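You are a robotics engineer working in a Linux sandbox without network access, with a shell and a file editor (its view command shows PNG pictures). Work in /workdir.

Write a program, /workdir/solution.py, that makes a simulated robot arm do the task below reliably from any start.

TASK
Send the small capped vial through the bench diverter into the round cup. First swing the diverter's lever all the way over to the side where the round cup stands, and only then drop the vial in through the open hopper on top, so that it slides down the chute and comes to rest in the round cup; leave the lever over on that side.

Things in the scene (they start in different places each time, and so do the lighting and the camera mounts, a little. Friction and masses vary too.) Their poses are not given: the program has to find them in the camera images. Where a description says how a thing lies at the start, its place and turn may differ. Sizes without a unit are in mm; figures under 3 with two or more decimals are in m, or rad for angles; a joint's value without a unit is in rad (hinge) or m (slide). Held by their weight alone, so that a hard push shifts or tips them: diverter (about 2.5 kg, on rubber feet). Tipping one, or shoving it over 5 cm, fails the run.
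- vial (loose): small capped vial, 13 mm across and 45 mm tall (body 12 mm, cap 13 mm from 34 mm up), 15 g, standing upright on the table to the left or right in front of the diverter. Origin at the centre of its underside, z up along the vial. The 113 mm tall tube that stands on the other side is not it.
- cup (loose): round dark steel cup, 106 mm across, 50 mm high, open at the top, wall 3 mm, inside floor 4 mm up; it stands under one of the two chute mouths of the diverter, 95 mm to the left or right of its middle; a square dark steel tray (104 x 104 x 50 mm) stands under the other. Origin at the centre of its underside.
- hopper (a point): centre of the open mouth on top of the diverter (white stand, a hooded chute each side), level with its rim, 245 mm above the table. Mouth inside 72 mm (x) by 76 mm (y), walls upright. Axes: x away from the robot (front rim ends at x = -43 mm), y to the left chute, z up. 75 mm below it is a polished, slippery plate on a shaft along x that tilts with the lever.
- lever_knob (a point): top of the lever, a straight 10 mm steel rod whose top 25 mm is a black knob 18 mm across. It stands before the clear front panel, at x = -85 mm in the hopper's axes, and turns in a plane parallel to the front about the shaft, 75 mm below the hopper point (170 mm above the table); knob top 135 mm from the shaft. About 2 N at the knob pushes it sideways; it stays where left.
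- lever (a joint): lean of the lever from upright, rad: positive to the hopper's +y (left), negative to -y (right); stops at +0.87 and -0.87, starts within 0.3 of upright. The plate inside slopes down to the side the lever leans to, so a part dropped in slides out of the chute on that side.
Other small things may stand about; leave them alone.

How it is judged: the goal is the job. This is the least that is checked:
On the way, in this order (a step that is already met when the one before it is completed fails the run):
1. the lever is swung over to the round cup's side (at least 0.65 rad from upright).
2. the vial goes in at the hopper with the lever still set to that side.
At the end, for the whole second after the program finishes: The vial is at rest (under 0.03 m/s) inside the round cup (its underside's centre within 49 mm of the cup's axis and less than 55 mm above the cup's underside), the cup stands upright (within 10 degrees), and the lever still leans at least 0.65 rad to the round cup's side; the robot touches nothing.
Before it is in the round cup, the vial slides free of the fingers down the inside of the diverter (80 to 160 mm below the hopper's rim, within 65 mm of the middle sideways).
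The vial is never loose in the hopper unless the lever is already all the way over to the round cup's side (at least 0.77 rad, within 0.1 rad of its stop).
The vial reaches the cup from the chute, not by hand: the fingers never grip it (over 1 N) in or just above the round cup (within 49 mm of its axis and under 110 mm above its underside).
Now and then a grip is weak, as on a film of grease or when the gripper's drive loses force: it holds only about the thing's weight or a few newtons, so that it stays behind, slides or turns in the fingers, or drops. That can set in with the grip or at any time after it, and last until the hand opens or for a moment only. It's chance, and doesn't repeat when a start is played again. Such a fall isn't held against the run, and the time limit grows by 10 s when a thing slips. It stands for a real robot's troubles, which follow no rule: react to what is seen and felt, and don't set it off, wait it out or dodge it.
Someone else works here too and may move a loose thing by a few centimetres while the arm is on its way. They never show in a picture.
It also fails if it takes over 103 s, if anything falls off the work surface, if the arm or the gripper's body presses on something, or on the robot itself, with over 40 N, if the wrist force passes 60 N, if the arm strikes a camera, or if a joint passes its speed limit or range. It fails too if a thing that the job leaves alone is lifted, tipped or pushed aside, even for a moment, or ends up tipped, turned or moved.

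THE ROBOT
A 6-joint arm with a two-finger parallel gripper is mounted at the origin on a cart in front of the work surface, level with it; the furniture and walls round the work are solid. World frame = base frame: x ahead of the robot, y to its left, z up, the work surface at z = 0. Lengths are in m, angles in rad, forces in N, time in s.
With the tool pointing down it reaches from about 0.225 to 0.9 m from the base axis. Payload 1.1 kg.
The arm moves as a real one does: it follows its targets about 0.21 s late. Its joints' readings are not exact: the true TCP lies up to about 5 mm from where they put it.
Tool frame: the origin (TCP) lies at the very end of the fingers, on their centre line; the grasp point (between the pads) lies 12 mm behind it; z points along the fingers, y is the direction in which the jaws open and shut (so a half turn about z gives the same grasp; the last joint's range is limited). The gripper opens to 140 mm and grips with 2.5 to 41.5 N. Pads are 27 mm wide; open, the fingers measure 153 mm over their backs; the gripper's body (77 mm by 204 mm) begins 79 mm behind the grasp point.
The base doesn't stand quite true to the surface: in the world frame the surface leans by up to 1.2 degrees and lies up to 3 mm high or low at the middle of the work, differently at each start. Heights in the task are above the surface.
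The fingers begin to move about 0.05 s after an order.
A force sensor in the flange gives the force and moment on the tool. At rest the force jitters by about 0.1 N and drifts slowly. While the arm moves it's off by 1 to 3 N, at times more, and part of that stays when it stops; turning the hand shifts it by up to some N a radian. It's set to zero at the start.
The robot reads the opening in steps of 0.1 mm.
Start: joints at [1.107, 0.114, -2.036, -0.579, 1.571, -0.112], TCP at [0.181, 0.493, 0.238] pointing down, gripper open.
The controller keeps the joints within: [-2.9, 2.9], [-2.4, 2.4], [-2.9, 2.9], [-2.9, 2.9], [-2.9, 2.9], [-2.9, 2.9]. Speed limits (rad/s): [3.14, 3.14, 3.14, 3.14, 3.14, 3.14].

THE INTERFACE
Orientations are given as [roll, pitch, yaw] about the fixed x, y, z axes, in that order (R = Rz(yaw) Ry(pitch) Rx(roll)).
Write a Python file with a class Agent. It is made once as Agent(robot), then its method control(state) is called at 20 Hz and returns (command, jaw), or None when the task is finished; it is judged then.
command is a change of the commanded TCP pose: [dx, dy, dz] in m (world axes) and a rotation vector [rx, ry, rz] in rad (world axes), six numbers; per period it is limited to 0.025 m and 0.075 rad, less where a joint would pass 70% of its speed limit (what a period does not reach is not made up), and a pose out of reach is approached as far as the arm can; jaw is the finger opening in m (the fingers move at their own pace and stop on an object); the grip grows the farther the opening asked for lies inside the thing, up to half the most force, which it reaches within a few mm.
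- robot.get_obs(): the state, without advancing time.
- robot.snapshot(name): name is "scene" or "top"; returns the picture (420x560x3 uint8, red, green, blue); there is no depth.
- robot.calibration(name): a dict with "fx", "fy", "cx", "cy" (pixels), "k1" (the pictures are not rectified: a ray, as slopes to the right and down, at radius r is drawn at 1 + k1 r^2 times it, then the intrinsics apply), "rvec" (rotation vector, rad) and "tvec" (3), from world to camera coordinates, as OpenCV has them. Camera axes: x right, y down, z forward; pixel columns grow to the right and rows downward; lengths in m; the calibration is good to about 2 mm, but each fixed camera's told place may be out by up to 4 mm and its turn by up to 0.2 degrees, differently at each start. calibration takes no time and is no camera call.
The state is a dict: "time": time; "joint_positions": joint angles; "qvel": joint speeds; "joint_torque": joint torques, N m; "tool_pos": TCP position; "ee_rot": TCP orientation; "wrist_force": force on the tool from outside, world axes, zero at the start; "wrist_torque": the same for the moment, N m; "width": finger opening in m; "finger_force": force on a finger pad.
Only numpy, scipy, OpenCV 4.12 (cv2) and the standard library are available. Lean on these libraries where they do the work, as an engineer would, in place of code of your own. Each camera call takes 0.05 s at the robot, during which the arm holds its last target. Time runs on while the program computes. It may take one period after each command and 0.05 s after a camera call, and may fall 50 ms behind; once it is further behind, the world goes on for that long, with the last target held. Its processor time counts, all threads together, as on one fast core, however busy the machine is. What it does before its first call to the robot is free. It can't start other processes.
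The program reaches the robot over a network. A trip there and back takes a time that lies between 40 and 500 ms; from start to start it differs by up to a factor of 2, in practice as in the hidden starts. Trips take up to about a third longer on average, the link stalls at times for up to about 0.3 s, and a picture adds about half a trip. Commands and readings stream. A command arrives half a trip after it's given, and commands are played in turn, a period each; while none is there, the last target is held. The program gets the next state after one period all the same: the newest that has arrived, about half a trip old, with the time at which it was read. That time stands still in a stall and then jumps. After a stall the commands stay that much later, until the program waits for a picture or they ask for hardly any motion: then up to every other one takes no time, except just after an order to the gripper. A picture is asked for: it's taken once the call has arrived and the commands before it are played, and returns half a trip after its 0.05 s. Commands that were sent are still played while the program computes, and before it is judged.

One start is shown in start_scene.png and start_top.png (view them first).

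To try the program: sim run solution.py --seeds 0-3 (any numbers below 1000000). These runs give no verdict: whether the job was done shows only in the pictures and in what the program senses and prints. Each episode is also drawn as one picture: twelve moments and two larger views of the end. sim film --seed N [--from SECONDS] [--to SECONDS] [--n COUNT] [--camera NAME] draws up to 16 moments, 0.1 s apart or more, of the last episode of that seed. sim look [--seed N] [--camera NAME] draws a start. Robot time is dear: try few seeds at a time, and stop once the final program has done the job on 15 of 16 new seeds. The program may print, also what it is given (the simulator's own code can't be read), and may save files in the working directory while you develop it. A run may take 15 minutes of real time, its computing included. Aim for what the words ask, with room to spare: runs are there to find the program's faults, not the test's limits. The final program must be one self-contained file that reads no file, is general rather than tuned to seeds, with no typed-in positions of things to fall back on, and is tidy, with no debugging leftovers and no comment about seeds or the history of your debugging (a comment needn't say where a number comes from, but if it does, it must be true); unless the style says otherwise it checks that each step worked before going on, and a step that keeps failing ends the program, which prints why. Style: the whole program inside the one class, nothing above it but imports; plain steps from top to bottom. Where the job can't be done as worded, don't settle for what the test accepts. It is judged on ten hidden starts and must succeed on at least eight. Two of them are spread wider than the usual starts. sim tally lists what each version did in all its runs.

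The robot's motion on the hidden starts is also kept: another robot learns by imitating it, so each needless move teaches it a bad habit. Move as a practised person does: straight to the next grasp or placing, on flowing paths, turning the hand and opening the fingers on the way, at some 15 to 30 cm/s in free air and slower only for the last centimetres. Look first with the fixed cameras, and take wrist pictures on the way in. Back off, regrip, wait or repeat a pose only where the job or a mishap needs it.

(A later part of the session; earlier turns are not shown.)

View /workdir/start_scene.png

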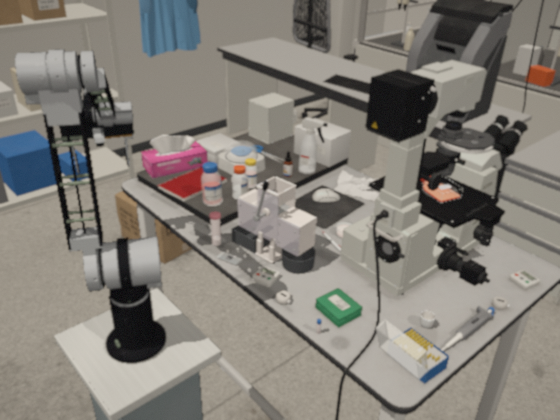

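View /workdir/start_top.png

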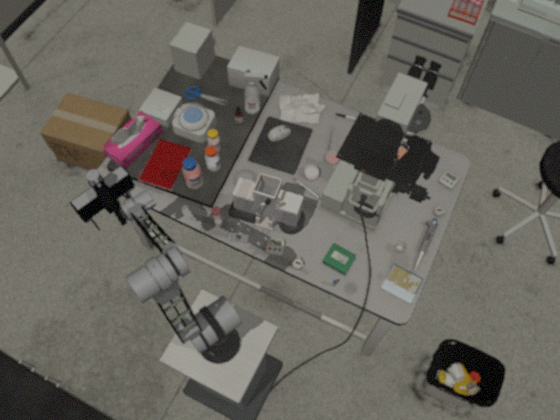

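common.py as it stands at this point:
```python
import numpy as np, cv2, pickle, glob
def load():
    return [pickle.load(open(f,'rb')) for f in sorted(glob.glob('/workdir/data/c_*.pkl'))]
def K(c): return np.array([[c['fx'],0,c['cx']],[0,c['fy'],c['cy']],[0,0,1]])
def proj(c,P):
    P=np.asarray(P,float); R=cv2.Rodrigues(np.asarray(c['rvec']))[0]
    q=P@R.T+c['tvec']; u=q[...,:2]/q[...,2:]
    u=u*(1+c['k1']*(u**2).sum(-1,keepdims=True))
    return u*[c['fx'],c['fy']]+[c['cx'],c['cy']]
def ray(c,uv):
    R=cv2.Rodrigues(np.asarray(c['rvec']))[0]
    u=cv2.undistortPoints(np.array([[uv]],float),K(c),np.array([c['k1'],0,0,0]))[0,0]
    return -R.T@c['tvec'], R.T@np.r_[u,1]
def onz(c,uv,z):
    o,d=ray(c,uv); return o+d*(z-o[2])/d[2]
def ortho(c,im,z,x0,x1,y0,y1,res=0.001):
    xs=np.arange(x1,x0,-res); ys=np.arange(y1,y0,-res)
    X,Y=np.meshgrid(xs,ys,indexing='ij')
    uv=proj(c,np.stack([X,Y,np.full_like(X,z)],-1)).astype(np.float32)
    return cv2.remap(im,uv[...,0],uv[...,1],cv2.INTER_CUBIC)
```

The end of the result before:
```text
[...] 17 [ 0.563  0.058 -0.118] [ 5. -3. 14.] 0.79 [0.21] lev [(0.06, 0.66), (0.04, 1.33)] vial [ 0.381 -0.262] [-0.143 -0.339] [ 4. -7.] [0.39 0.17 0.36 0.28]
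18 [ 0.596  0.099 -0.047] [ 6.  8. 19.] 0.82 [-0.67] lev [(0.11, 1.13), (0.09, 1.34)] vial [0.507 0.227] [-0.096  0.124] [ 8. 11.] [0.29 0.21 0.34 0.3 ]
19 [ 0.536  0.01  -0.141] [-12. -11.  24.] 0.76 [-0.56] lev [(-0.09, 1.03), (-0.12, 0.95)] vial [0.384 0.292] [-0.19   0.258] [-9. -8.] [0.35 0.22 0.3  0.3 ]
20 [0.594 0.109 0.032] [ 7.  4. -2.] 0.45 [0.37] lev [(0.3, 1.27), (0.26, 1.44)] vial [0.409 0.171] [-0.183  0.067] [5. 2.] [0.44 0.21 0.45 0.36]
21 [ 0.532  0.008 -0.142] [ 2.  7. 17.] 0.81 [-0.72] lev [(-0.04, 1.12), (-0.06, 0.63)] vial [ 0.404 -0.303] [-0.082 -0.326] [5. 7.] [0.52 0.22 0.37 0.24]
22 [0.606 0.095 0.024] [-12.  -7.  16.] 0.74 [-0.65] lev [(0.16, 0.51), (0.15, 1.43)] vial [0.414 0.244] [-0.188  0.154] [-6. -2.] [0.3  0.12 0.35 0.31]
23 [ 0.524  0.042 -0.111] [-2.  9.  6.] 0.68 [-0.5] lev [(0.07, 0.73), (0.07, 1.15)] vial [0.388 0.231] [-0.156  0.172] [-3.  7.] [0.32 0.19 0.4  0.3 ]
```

```bash
cd /workdir; cat > ex1.py <<'E'
import numpy as np, pickle
from scipy.spatial.transform import Rotation as Ro
class Agent:
    def __init__(s, robot):
        s.r=robot;o=robot.get_obs();s.p=o['tool_pos'].copy();s.R=Ro.from_euler('xyz',o['ee_rot']);s.j=.14;s.log=[];s.pics=[];s.g=s.run()
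    def control(s,st):
        s.st=st;s.log.append((dict(st),s.p.copy()));c=next(s.g,None)
        if c is None: pickle.dump((s.log,s.pics,{n:s.r.calibration(n) for n in('scene','top')}),open('ex1.pkl','wb'))
        return c
    def go(s,p,R,T,smooth=True):
        p0=s.p.copy();rv=(R*s.R.inv()).as_rotvec();n=int(T*20);u0=0
        for i in range(1,n+1):
            u=i/n;u=u*u*(3-2*u) if smooth else u
            d=np.r_[(p-p0),rv]*(u-u0);u0=u;s.p=s.p+d[:3];yield d,s.j
        s.R=R
    def wait(s,T):
        for i in range(int(T*20)): yield np.zeros(6),s.j
    def pic(s):
        yield from s.wait(.6)
        s.pics.append((s.st,s.r.snapshot('scene'),s.r.snapshot('top')))
    def run(s):
        D=np.array([.568,.091,0]);Rz=Ro.from_euler('z',.11);W=lambda *p:D+Rz.apply(p)
        R=Rz*Ro.from_euler('x',np.pi)
        yield from s.pic()
        s.j=0
        yield from s.go(W(-.15,.02,.29),R,2.5)
        yield from s.pic()
        yield from s.go(W(-.085,.02,.283),R,.8)
        yield from s.pic()
        tip=lambda a:W(-.085,-(.118*np.sin(a)-.009*np.cos(a)-.0065),.17+.118*np.cos(a)+.009*np.sin(a))
        for a in np.arange(.2,.71,.05): yield from s.go(tip(a),R,.15,False)
        yield from s.pic()
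        for a in np.arange(.71,.95,.01): yield from s.go(tip(a),R,.2,False)
        yield from s.pic()
        yield from s.go(s.p+[-.03,.01,.03],R,.6)
        yield from s.pic()
        s.j=.05;R2=Rz*Ro.from_euler('y',-.5)*Ro.from_euler('x',np.pi)
        yield from s.go(np.array([.36,.25,.25]),R2,1.5)
        yield from s.go(np.array([.37,.339,.08]),R2,1.2)
        yield from s.pic()
        yield from s.go(np.array([.386,.339,.021]),R2,1)
        yield from s.pic()
        s.j=0
        yield from s.wait(1)
        yield from s.go(np.array([.37,.339,.12]),R2,1)
        yield from s.pic()
        yield from s.go(W(-.1,.1,.33),R2,1.5)
        yield from s.go(W(0,0,.3),R2,1)
        yield from s.go(W(0.006,0,.25),R2,.7)
        yield from s.pic()
        s.j=.03
        yield from s.wait(1)
        yield from s.go(W(-.03,0,.31),R2,.7)
        yield from s.pic()
E
sim run ex1.py --seeds 0; ls pics; python3 -c "
from common import *
L,P,C=pickle.load(open('ex1.pkl','rb'))
np.set_printoptions(precision=3,suppress=True,linewidth=200)
for s,p in L[::3]: print(round(s['time'],2),p,s['tool_pos'],s['wrist_force'].round(1),s['width'],round(s['finger_force'],1),s['joint_positions'].round(1))
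for k,n in((1,'scene'),(2,'top')):
  t=[]
  for p in P:
    uv=proj(C[n],p[0]['tool_pos']);h=50 if k==1 else 40
    im=cv2.resize(cv2.getRectSubPix(p[k],(2*h,2*h),(uv[0],uv[1]-10)),(480,480),interpolation=cv2.INTER_CUBIC)
    cv2.circle(im,(240,240+2400//h),2,(255,0,0),-1);t.append(im)
  t+= [t[0]*0]*(12-len(t))
  cv2.imwrite(f'z{k}.png',cv2.vconcat([cv2.hconcat(t[i*4:i*4+4]) for i in range(3)])[...,::-1])
"
```

View /workdir/z1.png

View /workdir/z2.png

```text
seed 0: ran (41.28 s)
  peaks (forces smoothed over 0.04 s; joint_speed as a share of its limit): {'wrist_N': 10.96, 'joint_speed': 0.28}
seed 0 drawn, picture: /workdir/pics/film_27_0.png
1 run
film_27_0.png
look_1.png
look_2.png
0.0 [0.181 0.492 0.238] [0.181 0.492 0.238] [0. 0. 0.] 0.13968 0.0 [ 1.1  0.1 -2.  -0.6  1.6 -0.1]
0.0 [0.181 0.492 0.238] [0.181 0.492 0.238] [0. 0. 0.] 0.13968 0.0 [ 1.1  0.1 -2.  -0.6  1.6 -0.1]
0.11 [0.181 0.492 0.238] [0.181 0.492 0.238] [-0.1  0.1  0. ] 0.13968 0.0 [ 1.1  0.1 -2.  -0.6  1.6 -0.1]
0.27 [0.181 0.492 0.238] [0.181 0.492 0.238] [-0.  -0.1 -0. ] 0.13968 0.0 [ 1.1  0.1 -2.  -0.6  1.6 -0.1]
0.42 [0.181 0.492 0.238] [0.181 0.492 0.238] [-0.1 -0.   0. ] 0.13968 0.0 [ 1.1  0.1 -2.  -0.6  1.6 -0.1]
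1.64 [0.183 0.488 0.238] [0.181 0.492 0.238] [ 0.2 -0.2  0.1] 0.13968 0.0 [ 1.1  0.1 -2.  -0.6  1.6 -0.1]
1.77 [0.19  0.476 0.24 ] [0.181 0.492 0.238] [0.1 0.2 0.2] 0.13968 0.0 [ 1.1  0.1 -2.  -0.6  1.6 -0.1]
1.99 [0.201 0.458 0.242] [0.181 0.492 0.238] [ 0.2  0.2 -0.2] 0.130752 0.0 [ 1.1  0.1 -2.  -0.6  1.6 -0.1]
2.15 [0.215 0.434 0.245] [0.182 0.49  0.239] [-0.7  1.1 -0.9] 0.098208 0.0 [ 1.1  0.1 -2.  -0.6  1.6 -0.1]
2.27 [0.232 0.406 0.249] [0.186 0.484 0.24 ] [-0.9  0.9  0.2] 0.072864 0.0 [ 1.1  0.1 -2.  -0.6  1.6 -0.1]
2.4 [0.25  0.375 0.253] [0.193 0.472 0.241] [-0.1  0.7 -0.9] 0.043776 0.0 [ 1.1  0.1 -2.1 -0.6  1.6 -0.1]
2.58 [0.271 0.341 0.258] [0.208 0.448 0.245] [ 0.7  0.5 -0.1] 0.005472 0.0 [ 1.   0.  -2.1 -0.6  1.6 -0.1]
2.69 [0.292 0.305 0.262] [0.219 0.43  0.247] [ 0.4 -0.  -0.5] 0.000576 0.0 [ 1.   0.  -2.1 -0.6  1.6 -0.1]
2.88 [0.313 0.269 0.267] [0.24  0.395 0.252] [ 2.4 -0.6 -0.4] 0.000432 0.0 [ 0.9 -0.  -2.2 -0.5  1.6 -0. ]
2.99 [0.334 0.234 0.272] [0.255 0.37  0.255] [ 2.2 -1.7 -0.2] 0.000432 0.0 [ 0.8 -0.1 -2.2 -0.5  1.6 -0. ]
3.14 [0.353 0.201 0.276] [0.275 0.337 0.26 ] [ 2.9 -1.4 -0. ] 0.000432 0.0 [ 0.8 -0.1 -2.2 -0.5  1.6 -0. ]
3.36 [0.372 0.17  0.28 ] [0.303 0.289 0.266] [ 3.9 -3.4 -0.5] 0.000432 0.0 [ 0.6 -0.2 -2.2 -0.5  1.6 -0. ]
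3.51 [0.387 0.144 0.284] [0.319 0.262 0.269] [ 5.1 -1.6 -1.2] 0.000432 0.0 [ 0.5 -0.2 -2.2 -0.5  1.6 -0. ]
3.59 [0.401 0.122 0.286] [0.329 0.245 0.271] [ 4.7 -1.9 -0.3] 0.000432 0.0 [ 0.5 -0.2 -2.2 -0.5  1.6 -0. ]
3.78 [0.41  0.106 0.289] [0.352 0.204 0.276] [ 5.6 -3.9  0.6] 0.000432 0.0 [ 0.4 -0.2 -2.2 -0.4  1.6 -0. ]
3.95 [0.416 0.096 0.29 ] [0.372 0.17  0.28 ] [ 5.8 -4.  -0.5] 0.000432 0.0 [ 0.3 -0.2 -2.2 -0.4  1.6 -0. ]
4.08 [0.417 0.094 0.29 ] [0.385 0.148 0.284] [ 6.7 -5.4  0.5] 0.000432 0.0 [ 0.2 -0.2 -2.2 -0.4  1.6 -0. ]
4.25 [0.417 0.094 0.29 ] [0.4   0.123 0.287] [ 6.9 -6.1  0.4] 0.000432 0.0 [ 0.2 -0.2 -2.2 -0.4  1.6 -0. ]
4.34 [0.417 0.094 0.29 ] [0.406 0.112 0.288] [ 5.8 -6.2 -1. ] 0.000432 0.0 [ 0.1 -0.2 -2.2 -0.4  1.6 -0. ]
4.53 [0.417 0.094 0.29 ] [0.414 0.1   0.29 ] [ 6.8 -5.8  0.1] 0.000432 0.0 [ 0.1 -0.2 -2.2 -0.4  1.6 -0. ]
5.93 [0.417 0.094 0.29 ] [0.417 0.095 0.291] [ 6.2 -5.8 -0.4] 0.000432 0.0 [ 0.1 -0.2 -2.2 -0.4  1.6 -0. ]
6.03 [0.427 0.096 0.289] [0.417 0.095 0.291] [ 6.3 -6.  -0.3] 0.000432 0.0 [ 0.1 -0.2 -2.2 -0.4  1.6 -0. ]
6.16 [0.443 0.097 0.287] [0.417 0.095 0.291] [ 6.3 -6.  -0.3] 0.000432 0.0 [ 0.1 -0.2 -2.2 -0.4  1.6 -0. ]
6.38 [0.461 0.099 0.285] [0.418 0.095 0.291] [ 6.6 -5.9 -0.3] 0.000432 0.0 [ 0.1 -0.2 -2.2 -0.4  1.6 -0. ]
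6.48 [0.475 0.101 0.284] [0.422 0.096 0.29 ] [ 5.9 -6.2  0.1] 0.000432 0.0 [ 0.1 -0.2 -2.2 -0.4  1.6 -0. ]
6.66 [0.481 0.102 0.283] [0.431 0.096 0.289] [ 0.  -5.5  5.2] 0.000432 3.3 [ 0.1 -0.1 -2.1 -0.4  1.6 -0. ]
6.82 [0.481 0.102 0.283] [0.445 0.098 0.289] [ 2.1 -6.6  2. ] 0.000432 1.9 [ 0.1 -0.1 -2.1 -0.4  1.6 -0. ]
6.98 [0.481 0.102 0.283] [0.461 0.099 0.286] [ 7.5 -6.  -0.3] 0.000432 0.4 [ 0.1 -0.1 -2.1 -0.4  1.6 -0. ]
7.09 [0.481 0.102 0.283] [0.471 0.1   0.285] [ 6.1 -5.6  0.2] 0.000432 0.0 [ 0.1 -0.  -2.1 -0.4  1.6 -0. ]
7.27 [0.481 0.102 0.283] [0.479 0.102 0.284] [ 6.5 -5.7 -0.5] 0.000432 0.0 [ 0.1 -0.  -2.  -0.5  1.6 -0. ]
8.52 [0.484 0.074 0.287] [0.482 0.102 0.284] [ 6.9 -6.2 -0.5] 0.000432 0.0 [ 0.1 -0.  -2.  -0.5  1.6 -0. ]
8.72 [0.485 0.068 0.287] [0.482 0.102 0.284] [ 7.  -6.2 -0.3] 0.000432 0.0 [ 0.1 -0.  -2.  -0.5  1.6 -0. ]
8.82 [0.486 0.062 0.285] [0.482 0.102 0.284] [ 6.8 -6.  -0.5] 0.000432 0.0 [ 0.1 -0.  -2.  -0.5  1.6 -0. ]
9.02 [0.486 0.056 0.284] [0.483 0.092 0.285] [ 6.  -5.9 -0.2] 0.000432 0.0 [ 0.1 -0.  -2.  -0.4  1.6 -0. ]
9.17 [0.487 0.051 0.282] [0.485 0.077 0.287] [ 6.9 -6.1 -0.2] 0.000432 0.0 [ 0.  -0.  -2.  -0.4  1.6 -0.1]
9.31 [0.488 0.045 0.28 ] [0.486 0.069 0.287] [ 6.6 -6.4 -0.2] 0.000432 0.0 [ 0.  -0.  -2.  -0.4  1.6 -0.1]
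9.45 [0.488 0.04  0.278] [0.486 0.063 0.286] [ 6.5 -5.9  0. ] 0.000432 0.0 [ 0.  -0.  -2.  -0.4  1.6 -0.1]
9.62 [0.489 0.034 0.275] [0.487 0.056 0.285] [ 7.1 -6.1  0.2] 0.000432 0.0 [-0.  -0.  -2.  -0.5  1.6 -0.1]
9.74 [0.489 0.029 0.272] [0.487 0.051 0.283] [ 6.6 -6.  -0.1] 0.000432 0.0 [-0.  -0.  -2.  -0.5  1.6 -0.1]
9.84 [0.49  0.024 0.269] [0.488 0.048 0.282] [ 6.9 -5.8  0.6] 0.000432 0.0 [-0.  -0.  -2.  -0.5  1.6 -0.1]
10.07 [0.49  0.019 0.266] [0.489 0.039 0.278] [ 6.6 -5.2 -0.1] 0.000432 0.0 [-0.  -0.  -2.1 -0.5  1.6 -0.1]
10.22 [0.49  0.019 0.266] [0.489 0.034 0.275] [ 6.3 -6.  -0.3] 0.000432 0.0 [-0.1 -0.  -2.1 -0.5  1.6 -0.2]
10.36 [0.49  0.019 0.266] [0.49  0.029 0.273] [ 6.6 -6.5  0.3] 0.000432 0.0 [-0.1 -0.  -2.1 -0.5  1.6 -0.2]
10.48 [0.49  0.019 0.266] [0.49  0.025 0.27 ] [ 6.9 -5.5  0. ] 0.000432 0.0 [-0.1 -0.  -2.1 -0.5  1.6 -0.2]
10.63 [0.49  0.019 0.266] [0.49  0.022 0.268] [ 7.1 -6.5  0.2] 0.000432 0.0 [-0.1 -0.  -2.1 -0.5  1.6 -0.2]
11.88 [0.49  0.019 0.266] [0.491 0.02  0.267] [ 6.4 -5.8  0.1] 0.000432 0.0 [-0.1 -0.  -2.1 -0.5  1.6 -0.2]
12.03 [0.491 0.018 0.265] [0.491 0.02  0.267] [ 6.4 -5.9 -0. ] 0.000432 0.0 [-0.1 -0.  -2.1 -0.5  1.6 -0.2]
12.16 [0.491 0.017 0.264] [0.491 0.02  0.267] [ 6.5 -5.6 -0. ] 0.000432 0.0 [-0.1 -0.  -2.1 -0.5  1.6 -0.2]
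12.3 [0.491 0.017 0.264] [0.491 0.02  0.267] [ 6.2 -5.5 -0.1] 0.000432 0.0 [-0.1  0.  -2.1 -0.5  1.6 -0.2]
12.47 [0.491 0.016 0.263] [0.491 0.019 0.266] [ 6.3 -5.5  0.3] 0.000432 0.0 [-0.1  0.  -2.1 -0.5  1.6 -0.2]
12.62 [0.491 0.015 0.263] [0.491 0.019 0.266] [ 6.7 -5.6  0.1] 0.000432 0.0 [-0.1  0.  -2.1 -0.5  1.6 -0.2]
12.76 [0.491 0.014 0.262] [0.491 0.018 0.265] [ 6.7 -5.5  0.3] 0.000432 0.0 [-0.1  0.  -2.1 -0.5  1.6 -0.2]
12.87 [0.491 0.014 0.262] [0.491 0.018 0.265] [ 6.8 -5.7  0.2] 0.000432 0.0 [-0.1  0.  -2.1 -0.5  1.6 -0.2]
13.05 [0.491 0.013 0.261] [0.491 0.017 0.264] [ 7.  -6.1  0.2] 0.000432 0.0 [-0.1  0.  -2.1 -0.5  1.6 -0.2]
13.21 [0.491 0.012 0.261] [0.491 0.016 0.264] [ 6.9 -6.   0.2] 0.000432 0.0 [-0.1  0.  -2.1 -0.5  1.6 -0.2]
13.37 [0.491 0.012 0.26 ] [0.491 0.015 0.263] [ 6.4 -6.1  0.2] 0.000432 0.0 [-0.1  0.  -2.1 -0.5  1.6 -0.2]
13.52 [0.491 0.011 0.259] [0.491 0.015 0.263] [ 6.  -5.5  0.3] 0.000432 0.0 [-0.1  0.  -2.1 -0.5  1.6 -0.2]
13.68 [0.491 0.01  0.259] [0.491 0.014 0.262] [ 6.6 -6.   0.1] 0.000432 0.0 [-0.1  0.  -2.1 -0.5  1.6 -0.2]
13.83 [0.491 0.01  0.258] [0.491 0.013 0.261] [ 6.4 -6.1 -0. ] 0.000432 0.0 [-0.1  0.  -2.1 -0.5  1.6 -0.2]
13.94 [0.492 0.009 0.258] [0.492 0.013 0.261] [ 6.  -5.8  0.1] 0.000432 0.0 [-0.1  0.  -2.1 -0.5  1.6 -0.2]
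14.12 [0.492 0.008 0.257] [0.492 0.012 0.26 ] [ 6.5 -5.8  0.3] 0.000432 0.0 [-0.1  0.  -2.1 -0.5  1.6 -0.2]
14.27 [0.492 0.008 0.256] [0.492 0.011 0.26 ] [ 6.  -5.9  0.2] 0.000432 0.0 [-0.1  0.  -2.1 -0.5  1.6 -0.2]
14.43 [0.492 0.007 0.256] [0.492 0.01  0.259] [ 6.4 -6.   0. ] 0.000432 0.0 [-0.1  0.  -2.1 -0.5  1.6 -0.2]
14.58 [0.492 0.007 0.255] [0.492 0.01  0.258] [ 6.6 -5.9 -0.2] 0.000432 0.0 [-0.1  0.  -2.1 -0.5  1.6 -0.2]
14.72 [0.492 0.006 0.255] [0.492 0.009 0.258] [ 6.5 -6.1 -0.1] 0.000432 0.0 [-0.1  0.  -2.1 -0.5  1.6 -0.2]
14.86 [0.492 0.005 0.254] [0.492 0.009 0.257] [ 6.4 -6.1 -0.1] 0.000432 0.0 [-0.1  0.  -2.1 -0.5  1.6 -0.2]
15.03 [0.492 0.005 0.253] [0.492 0.008 0.257] [ 6.5 -6.  -0.1] 0.000432 0.0 [-0.1  0.  -2.1 -0.5  1.6 -0.2]
15.18 [0.492 0.004 0.253] [0.492 0.007 0.256] [ 6.3 -6.   0.3] 0.000432 0.0 [-0.1  0.  -2.1 -0.5  1.6 -0.2]
15.32 [0.492 0.003 0.252] [0.492 0.007 0.255] [ 6.6 -6.3  0.2] 0.000432 0.0 [-0.1  0.  -2.1 -0.5  1.6 -0.2]
15.38 [0.492 0.003 0.251] [0.492 0.006 0.255] [ 6.6 -6.3  0. ] 0.000432 0.0 [-0.1  0.  -2.1 -0.5  1.6 -0.2]
15.54 [0.492 0.002 0.251] [0.492 0.006 0.254] [ 6.3 -6.4 -0. ] 0.000432 0.0 [-0.1  0.  -2.1 -0.5  1.6 -0.2]
15.78 [0.492 0.002 0.25 ] [0.492 0.005 0.253] [ 7.2 -5.7 -0.2] 0.000432 0.0 [-0.1  0.  -2.1 -0.5  1.6 -0.2]
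15.89 [0.492 0.001 0.25 ] [0.492 0.004 0.253] [ 6.7 -5.7 -0.1] 0.000432 0.0 [-0.1  0.  -2.1 -0.5  1.6 -0.2]
16.06 [0.492 0.    0.249] [0.493 0.004 0.252] [ 6.9 -5.7 -0.1] 0.000432 0.0 [-0.1  0.  -2.1 -0.5  1.6 -0.2]
16.2 [ 0.493 -0.     0.248] [0.493 0.003 0.252] [ 6.6 -5.9 -0.2] 0.000432 0.0 [-0.1  0.  -2.1 -0.5  1.6 -0.2]
16.38 [ 0.493 -0.001  0.248] [0.493 0.002 0.251] [ 6.1 -5.9  0.3] 0.000432 0.0 [-0.1  0.  -2.1 -0.6  1.6 -0.2]
16.53 [ 0.493 -0.001  0.247] [0.493 0.002 0.25 ] [ 6.5 -5.7  0.1] 0.000432 0.0 [-0.1  0.  -2.1 -0.6  1.6 -0.2]
16.68 [ 0.493 -0.001  0.247] [0.493 0.001 0.25 ] [ 6.3 -5.5 -0.2] 0.000432 0.0 [-0.1  0.  -2.1 -0.6  1.6 -0.2]
16.79 [ 0.493 -0.001  0.247] [0.493 0.001 0.249] [ 6.5 -5.8 -0.6] 0.000432 0.0 [-0.1  0.  -2.1 -0.6  1.6 -0.2]
16.98 [ 0.493 -0.001  0.247] [ 0.493 -0.     0.248] [ 7.  -6.   0.1] 0.000432 0.0 [-0.1  0.  -2.1 -0.6  1.6 -0.2]
17.12 [ 0.493 -0.001  0.247] [ 0.493 -0.     0.248] [ 6.8 -6.   0.4] 0.000432 0.0 [-0.1  0.  -2.1 -0.6  1.6 -0.2]
18.29 [0.488 0.    0.252] [ 0.493 -0.001  0.248] [ 6.7 -6.1 -0. ] 0.000432 0.0 [-0.1  0.  -2.1 -0.6  1.6 -0.2]
18.38 [0.478 0.004 0.262] [ 0.493 -0.001  0.248] [ 6.5 -6.   0.1] 0.000432 0.0 [-0.1  0.  -2.1 -0.6  1.6 -0.2]
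18.61 [0.467 0.007 0.272] [ 0.493 -0.001  0.248] [ 6.5 -6.3  0.1] 0.000432 0.0 [-0.1  0.  -2.1 -0.6  1.6 -0.2]
18.76 [0.463 0.009 0.277] [ 0.492 -0.001  0.248] [ 7.  -6.1 -0.2] 0.000432 0.0 [-0.1  0.  -2.1 -0.6  1.6 -0.2]
18.87 [0.463 0.009 0.277] [0.488 0.    0.252] [ 7.2 -6.2 -0.8] 0.000432 0.0 [-0.1  0.  -2.1 -0.5  1.6 -0.2]
19.07 [0.463 0.009 0.277] [0.476 0.005 0.265] [ 6.  -6.6 -0.5] 0.000432 0.0 [-0.1 -0.  -2.1 -0.5  1.6 -0.2]
19.23 [0.463 0.009 0.277] [0.468 0.008 0.274] [ 6.6 -5.7  0.4] 0.000432 0.0 [-0.1 -0.1 -2.1 -0.5  1.6 -0.2]
19.35 [0.463 0.009 0.277] [0.465 0.009 0.277] [ 6.3 -6.5 -1. ] 0.000432 0.0 [-0.1 -0.1 -2.1 -0.5  1.6 -0.2]
20.59 [0.46  0.015 0.276] [0.463 0.009 0.278] [ 7.4 -6.  -0.1] 0.000432 0.0 [-0.1 -0.1 -2.1 -0.5  1.6 -0.2]
20.73 [0.452 0.034 0.274] [0.463 0.009 0.278] [ 7.  -5.8 -0.1] 0.000432 0.0 [-0.1 -0.1 -2.1 -0.5  1.6 -0.2]
20.86 [0.44  0.061 0.271] [0.463 0.009 0.278] [ 7.2 -6.  -0. ] 0.000432 0.0 [-0.1 -0.1 -2.1 -0.5  1.6 -0.2]
21.07 [0.427 0.094 0.267] [0.462 0.013 0.277] [ 7.7 -6.9  0. ] 0.034704 0.0 [-0.1 -0.1 -2.1 -0.5  1.6 -0.2]
21.18 [0.411 0.129 0.263] [0.459 0.02  0.276] [ 7.  -6.9  0.5] 0.04824 0.0 [-0.1 -0.1 -2.1 -0.5  1.6 -0.2]
21.38 [0.396 0.165 0.259] [0.448 0.045 0.274] [ 9.7 -9.9  0.5] 0.049968 1.3 [-0.  -0.1 -2.2 -0.6  1.6 -0.1]
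21.52 [0.382 0.198 0.256] [0.436 0.074 0.271] [ 5.7 -7.8  0.9] 0.049968 0.0 [ 0.  -0.2 -2.3 -0.7  1.6 -0.1]
21.57 [0.371 0.225 0.253] [0.432 0.085 0.269] [ 6.4 -5.3  1.2] 0.049968 0.0 [ 0.1 -0.2 -2.3 -0.7  1.6 -0.1]
21.82 [0.363 0.243 0.251] [0.408 0.143 0.263] [ 7.8 -6.5  2. ] 0.049968 0.0 [ 0.2 -0.2 -2.4 -0.9  1.5  0.1]
21.94 [0.36 0.25 0.25] [0.396 0.17  0.26 ] [ 7.1 -5.2  3.6] 0.049968 0.0 [ 0.3 -0.2 -2.5 -1.   1.5  0.2]
22.12 [0.36  0.254 0.243] [0.38  0.206 0.256] [ 6.9 -6.5  3.3] 0.049968 0.0 [ 0.4 -0.2 -2.5 -1.2  1.4  0.3]
22.15 [0.362 0.264 0.223] [0.378 0.212 0.255] [ 6.3 -5.9  2.9] 0.049968 0.0 [ 0.4 -0.2 -2.5 -1.2  1.4  0.3]
22.4 [0.363 0.278 0.196] [0.363 0.243 0.252] [ 5.5 -5.5  3.9] 0.049968 0.0 [ 0.6 -0.1 -2.5 -1.3  1.4  0.4]
22.52 [0.365 0.295 0.165] [0.361 0.248 0.251] [ 6.  -5.5  4.2] 0.049968 0.0 [ 0.6 -0.1 -2.5 -1.3  1.4  0.4]
22.65 [0.367 0.311 0.134] [0.361 0.251 0.25 ] [ 5.7 -6.9  4.5] 0.049968 0.0 [ 0.6 -0.1 -2.5 -1.3  1.3  0.4]
22.78 [0.368 0.325 0.107] [0.362 0.255 0.243] [ 5.9 -6.8  4.4] 0.049968 0.0 [ 0.6 -0.1 -2.5 -1.4  1.3  0.4]
22.99 [0.37  0.335 0.087] [0.364 0.27  0.216] [ 4.9 -6.4  4.6] 0.049968 0.0 [ 0.6  0.1 -2.6 -1.5  1.3  0.5]
23.12 [0.37  0.339 0.08 ] [0.365 0.282 0.193] [ 5.4 -5.7  4.7] 0.049968 0.0 [ 0.7  0.2 -2.6 -1.6  1.3  0.5]
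23.3 [0.37  0.339 0.08 ] [0.367 0.3   0.155] [ 6.3 -6.2  5.3] 0.049968 0.0 [ 0.7  0.3 -2.5 -1.7  1.3  0.5]
23.44 [0.37  0.339 0.08 ] [0.368 0.315 0.127] [ 5.7 -5.6  4.2] 0.049968 0.0 [ 0.7  0.4 -2.5 -1.8  1.3  0.5]
23.62 [0.37  0.339 0.08 ] [0.369 0.329 0.098] [ 6.4 -6.   4. ] 0.049968 0.0 [ 0.7  0.5 -2.5 -1.9  1.3  0.6]
23.75 [0.37  0.339 0.08 ] [0.369 0.335 0.086] [ 5.5 -5.7  3.7] 0.049968 0.0 [ 0.8  0.6 -2.5 -1.9  1.3  0.6]
25.15 [0.371 0.339 0.076] [0.37  0.34  0.081] [ 6.1 -6.5  4.2] 0.049968 0.0 [ 0.8  0.6 -2.5 -1.9  1.3  0.6]
25.3 [0.373 0.339 0.067] [0.37  0.34  0.081] [ 6.1 -6.5  4.3] 0.049968 0.0 [ 0.8  0.6 -2.5 -1.9  1.3  0.6]
25.44 [0.377 0.339 0.055] [0.37  0.34  0.081] [ 6.  -6.4  4.3] 0.049968 0.0 [ 0.8  0.6 -2.5 -1.9  1.3  0.6]
25.55 [0.38  0.339 0.042] [0.371 0.34  0.079] [ 5.8 -6.8  4.6] 0.049968 0.0 [ 0.8  0.6 -2.5 -1.9  1.3  0.6]
25.71 [0.384 0.339 0.03 ] [0.371 0.34  0.077] [ 5.4 -6.3  5.2] 0.049968 0.0 [ 0.8  0.6 -2.5 -1.9  1.3  0.6]
25.78 [0.386 0.339 0.023] [0.372 0.34  0.074] [ 5.8 -5.8  5.2] 0.049968 0.0 [ 0.8  0.6 -2.5 -1.9  1.3  0.6]
26.06 [0.386 0.339 0.021] [0.377 0.34  0.055] [ 5.5 -6.6  4.9] 0.049968 0.0 [ 0.7  0.7 -2.5 -2.   1.3  0.6]
26.21 [0.386 0.339 0.021] [0.38  0.339 0.043] [ 5.6 -6.7  3.4] 0.049968 0.0 [ 0.7  0.7 -2.4 -2.   1.3  0.6]
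26.33 [0.386 0.339 0.021] [0.382 0.34  0.036] [ 6.  -6.6  4.5] 0.049968 0.0 [ 0.7  0.8 -2.4 -2.1  1.3  0.6]
26.44 [0.386 0.339 0.021] [0.384 0.34  0.03 ] [ 6.  -6.8  4.5] 0.049968 0.0 [ 0.7  0.8 -2.4 -2.1  1.3  0.6]
27.77 [0.386 0.339 0.021] [0.386 0.34  0.022] [ 6.  -6.4  4.1] 0.049968 0.0 [ 0.7  0.8 -2.4 -2.1  1.3  0.6]
27.96 [0.386 0.339 0.021] [0.386 0.34  0.022] [ 6.  -6.4  4. ] 0.049968 0.0 [ 0.7  0.8 -2.4 -2.1  1.3  0.6]
28.03 [0.386 0.339 0.021] [0.386 0.34  0.022] [ 6.  -6.3  4.4] 0.049968 0.0 [ 0.7  0.8 -2.4 -2.1  1.3  0.6]
28.19 [0.386 0.339 0.021] [0.386 0.34  0.022] [ 5.8 -6.4  4.3] 0.039744 0.0 [ 0.7  0.8 -2.4 -2.1  1.3  0.6]
28.4 [0.386 0.339 0.021] [0.386 0.34  0.022] [ 6.  -6.3  4.2] 0.002592 0.0 [ 0.7  0.8 -2.4 -2.1  1.3  0.6]
28.42 [0.386 0.339 0.021] [0.386 0.34  0.022] [ 5.8 -6.2  4.4] 0.001728 0.0 [ 0.7  0.8 -2.4 -2.1  1.3  0.6]
28.69 [0.386 0.339 0.021] [0.386 0.34  0.022] [ 6.  -6.4  4.2] 0.000432 0.0 [ 0.7  0.8 -2.4 -2.1  1.3  0.6]
28.81 [0.386 0.339 0.024] [0.386 0.34  0.022] [ 6.1 -6.2  4.3] 0.000432 0.0 [ 0.7  0.8 -2.4 -2.1  1.3  0.6]
29.0 [0.384 0.339 0.036] [0.386 0.34  0.022] [ 6.3 -6.3  4.2] 0.000432 0.0 [ 0.7  0.8 -2.4 -2.1  1.3  0.6]
29.13 [0.38  0.339 0.056] [0.386 0.34  0.022] [ 5.9 -6.4  4.3] 0.000432 0.0 [ 0.7  0.8 -2.4 -2.1  1.3  0.6]
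29.29 [0.377 0.339 0.078] [0.387 0.34  0.023] [ 6.  -6.5  3.7] 0.000432 0.0 [ 0.7  0.8 -2.4 -2.1  1.3  0.6]
29.46 [0.373 0.339 0.099] [0.385 0.339 0.032] [ 5.9 -6.   3.4] 0.000432 0.0 [ 0.7  0.8 -2.4 -2.1  1.3  0.6]
29.59 [0.371 0.339 0.114] [0.383 0.339 0.046] [ 5.2 -5.9  3.2] 0.000432 0.0 [ 0.7  0.7 -2.4 -2.   1.3  0.6]
29.7 [0.37  0.339 0.12 ] [0.381 0.34  0.061] [ 6.8 -6.4  2.6] 0.000432 0.0 [ 0.7  0.7 -2.4 -2.   1.3  0.6]
29.86 [0.37  0.339 0.12 ] [0.378 0.34  0.083] [ 6.1 -5.7  4.2] 0.000432 0.0 [ 0.7  0.6 -2.5 -1.9  1.3  0.6]
30.03 [0.37  0.339 0.12 ] [0.375 0.34  0.101] [ 6.2 -6.8  3.9] 0.000432 0.0 [ 0.8  0.5 -2.5 -1.9  1.3  0.6]
30.15 [0.37  0.339 0.12 ] [0.373 0.34  0.112] [ 5.6 -6.2  4.6] 0.000432 0.0 [ 0.8  0.5 -2.5 -1.8  1.3  0.6]
30.32 [0.37  0.339 0.12 ] [0.371 0.34  0.119] [ 6.2 -6.4  4. ] 0.000432 0.0 [ 0.8  0.5 -2.5 -1.8  1.3  0.6]
31.68 [0.372 0.335 0.126] [0.37  0.34  0.121] [ 6.4 -6.3  4.3] 0.000432 0.0 [ 0.8  0.5 -2.5 -1.8  1.3  0.6]
31.82 [0.379 0.322 0.142] [0.37  0.34  0.121] [ 6.6 -6.3  4.3] 0.000432 0.0 [ 0.8  0.5 -2.5 -1.8  1.3  0.6]
31.82 [0.389 0.305 0.165] [0.37  0.34  0.121] [ 6.6 -6.3  4.3] 0.000432 0.0 [ 0.8  0.5 -2.5 -1.8  1.3  0.6]
32.12 [0.401 0.283 0.194] [0.371 0.338 0.124] [ 6.1 -6.1  4.2] 0.000432 0.0 [ 0.8  0.5 -2.5 -1.8  1.3  0.6]
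32.25 [0.414 0.259 0.225] [0.372 0.336 0.126] [ 6.  -5.7  3.4] 0.000432 0.0 [ 0.8  0.4 -2.5 -1.8  1.3  0.6]
32.42 [0.427 0.236 0.256] [0.377 0.327 0.136] [ 5.4 -6.4  3.4] 0.000432 0.0 [ 0.7  0.4 -2.5 -1.7  1.3  0.6]
32.57 [0.439 0.214 0.285] [0.385 0.314 0.154] [ 5.9 -5.9  4. ] 0.000432 0.0 [ 0.7  0.3 -2.5 -1.7  1.3  0.5]
32.73 [0.449 0.196 0.308] [0.396 0.293 0.181] [ 6.7 -5.8  4.6] 0.000432 0.0 [ 0.6  0.2 -2.5 -1.6  1.3  0.5]
32.88 [0.455 0.184 0.324] [0.409 0.27  0.212] [ 6.7 -6.6  3.6] 0.000432 0.0 [ 0.6  0.1 -2.5 -1.5  1.4  0.4]
33.03 [0.458 0.179 0.33 ] [0.422 0.247 0.242] [ 5.7 -6.   3.7] 0.000432 0.0 [ 0.5  0.  -2.5 -1.4  1.4  0.3]
33.18 [0.464 0.174 0.328] [0.434 0.225 0.272] [ 7.4 -5.7  5.2] 0.000432 0.0 [ 0.4 -0.  -2.4 -1.3  1.4  0.3]
33.29 [0.481 0.16  0.324] [0.442 0.21  0.291] [ 6.5 -4.8  4.7] 0.000432 0.0 [ 0.4 -0.1 -2.4 -1.2  1.4  0.2]
33.49 [0.505 0.142 0.317] [0.452 0.19  0.317] [ 5.9 -5.6  4.2] 0.000432 0.0 [ 0.3 -0.1 -2.4 -1.1  1.5  0.2]
33.64 [0.529 0.122 0.311] [0.456 0.183 0.327] [ 6.3 -5.9  4.2] 0.000432 0.0 [ 0.3 -0.2 -2.3 -1.1  1.5  0.2]
33.77 [0.551 0.105 0.305] [0.461 0.178 0.328] [ 6.2 -5.9  4.5] 0.000432 0.0 [ 0.3 -0.1 -2.3 -1.1  1.5  0.2]
33.86 [0.565 0.093 0.301] [0.468 0.172 0.327] [ 5.9 -6.   4.8] 0.000432 0.0 [ 0.3 -0.1 -2.3 -1.1  1.5  0.1]
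34.04 [0.568 0.091 0.299] [0.49  0.155 0.321] [ 6.4 -6.2  5.3] 0.000432 0.0 [ 0.2 -0.1 -2.3 -1.1  1.5  0.1]
34.23 [0.569 0.091 0.29 ] [0.518 0.133 0.314] [ 5.8 -6.5  4. ] 0.000432 0.0 [ 0.1 -0.  -2.3 -1.2  1.6  0. ]
34.36 [0.571 0.091 0.275] [0.538 0.116 0.308] [ 6.8 -6.4  4.3] 0.000432 0.0 [ 0.1  0.  -2.2 -1.2  1.6 -0. ]
34.39 [0.573 0.092 0.26 ] [0.542 0.113 0.307] [ 5.2 -6.6  3.5] 0.000432 0.0 [ 0.1  0.  -2.2 -1.2  1.6 -0. ]
34.65 [0.574 0.092 0.251] [0.564 0.095 0.301] [ 6.2 -6.   5. ] 0.000432 0.0 [ 0.1  0.1 -2.2 -1.2  1.6 -0. ]
34.83 [0.574 0.092 0.25 ] [0.569 0.093 0.296] [ 5.9 -5.9  5.1] 0.000432 0.0 [ 0.   0.1 -2.2 -1.2  1.6 -0.1]
34.95 [0.574 0.092 0.25 ] [0.571 0.092 0.286] [ 6.1 -6.3  4.6] 0.000432 0.0 [ 0.   0.1 -2.2 -1.3  1.6 -0.1]
35.13 [0.574 0.092 0.25 ] [0.572 0.092 0.267] [ 6.6 -6.9  4.3] 0.000432 0.0 [ 0.   0.2 -2.2 -1.3  1.6 -0.1]
35.25 [0.574 0.092 0.25 ] [0.573 0.092 0.258] [ 5.7 -6.7  4.9] 0.000432 0.0 [ 0.   0.2 -2.2 -1.4  1.6 -0.1]
36.45 [0.574 0.092 0.25 ] [0.575 0.092 0.252] [ 3.5 -6.5 10.1] 0.000432 2.8 [ 0.   0.2 -2.2 -1.4  1.6 -0.1]
36.65 [0.574 0.092 0.25 ] [0.575 0.092 0.252] [ 3.4 -6.4 10. ] 0.000432 2.8 [ 0.   0.2 -2.2 -1.4  1.6 -0.1]
36.8 [0.574 0.092 0.25 ] [0.575 0.092 0.252] [ 3.7 -7.2 10.1] 0.00072 2.7 [ 0.   0.2 -2.2 -1.4  1.6 -0.1]
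36.94 [0.574 0.092 0.25 ] [0.574 0.092 0.251] [ 6.3 -5.9  4.4] 0.023328 0.0 [ 0.   0.2 -2.2 -1.4  1.6 -0.1]
37.11 [0.574 0.092 0.25 ] [0.574 0.092 0.25 ] [ 5.9 -6.3  4.2] 0.029808 0.1 [ 0.   0.2 -2.2 -1.4  1.6 -0.1]
37.2 [0.574 0.092 0.25 ] [0.574 0.092 0.25 ] [ 6.  -6.4  4.2] 0.029952 0.1 [ 0.   0.2 -2.2 -1.4  1.6 -0.1]
37.3 [0.574 0.092 0.25 ] [0.574 0.092 0.25 ] [ 6.1 -6.3  4.3] 0.029952 0.1 [ 0.   0.2 -2.2 -1.4  1.6 -0.1]
37.55 [0.57  0.091 0.257] [0.574 0.092 0.25 ] [ 6.2 -6.3  4.3] 0.029952 0.1 [ 0.   0.2 -2.2 -1.4  1.6 -0.1]
37.67 [0.56  0.09  0.274] [0.574 0.092 0.25 ] [ 6.  -6.3  4.4] 0.029952 0.1 [ 0.   0.2 -2.2 -1.4  1.6 -0.1]
37.82 [0.549 0.089 0.293] [0.574 0.092 0.25 ] [ 6.1 -6.3  4.5] 0.029952 0.1 [ 0.   0.2 -2.2 -1.4  1.6 -0.1]
37.98 [0.54  0.088 0.307] [0.572 0.092 0.251] [ 6.8 -6.4  3.3] 0.029952 0.0 [ 0.   0.2 -2.2 -1.4  1.6 -0.1]
38.12 [0.538 0.088 0.31 ] [0.566 0.092 0.262] [ 6.1 -7.2  4.2] 0.029952 0.0 [ 0.   0.2 -2.3 -1.3  1.6 -0.1]
38.28 [0.538 0.088 0.31 ] [0.556 0.091 0.281] [ 5.7 -5.5  3.2] 0.029952 0.0 [ 0.   0.1 -2.3 -1.3  1.6 -0.1]
38.46 [0.538 0.088 0.31 ] [0.545 0.09  0.3  ] [ 6.  -6.2  4.6] 0.029952 0.0 [ 0.   0.  -2.3 -1.2  1.6 -0.1]
38.6 [0.538 0.088 0.31 ] [0.541 0.089 0.308] [ 5.5 -6.2  3.6] 0.029952 0.0 [ 0.   0.  -2.3 -1.2  1.6 -0.1]
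```

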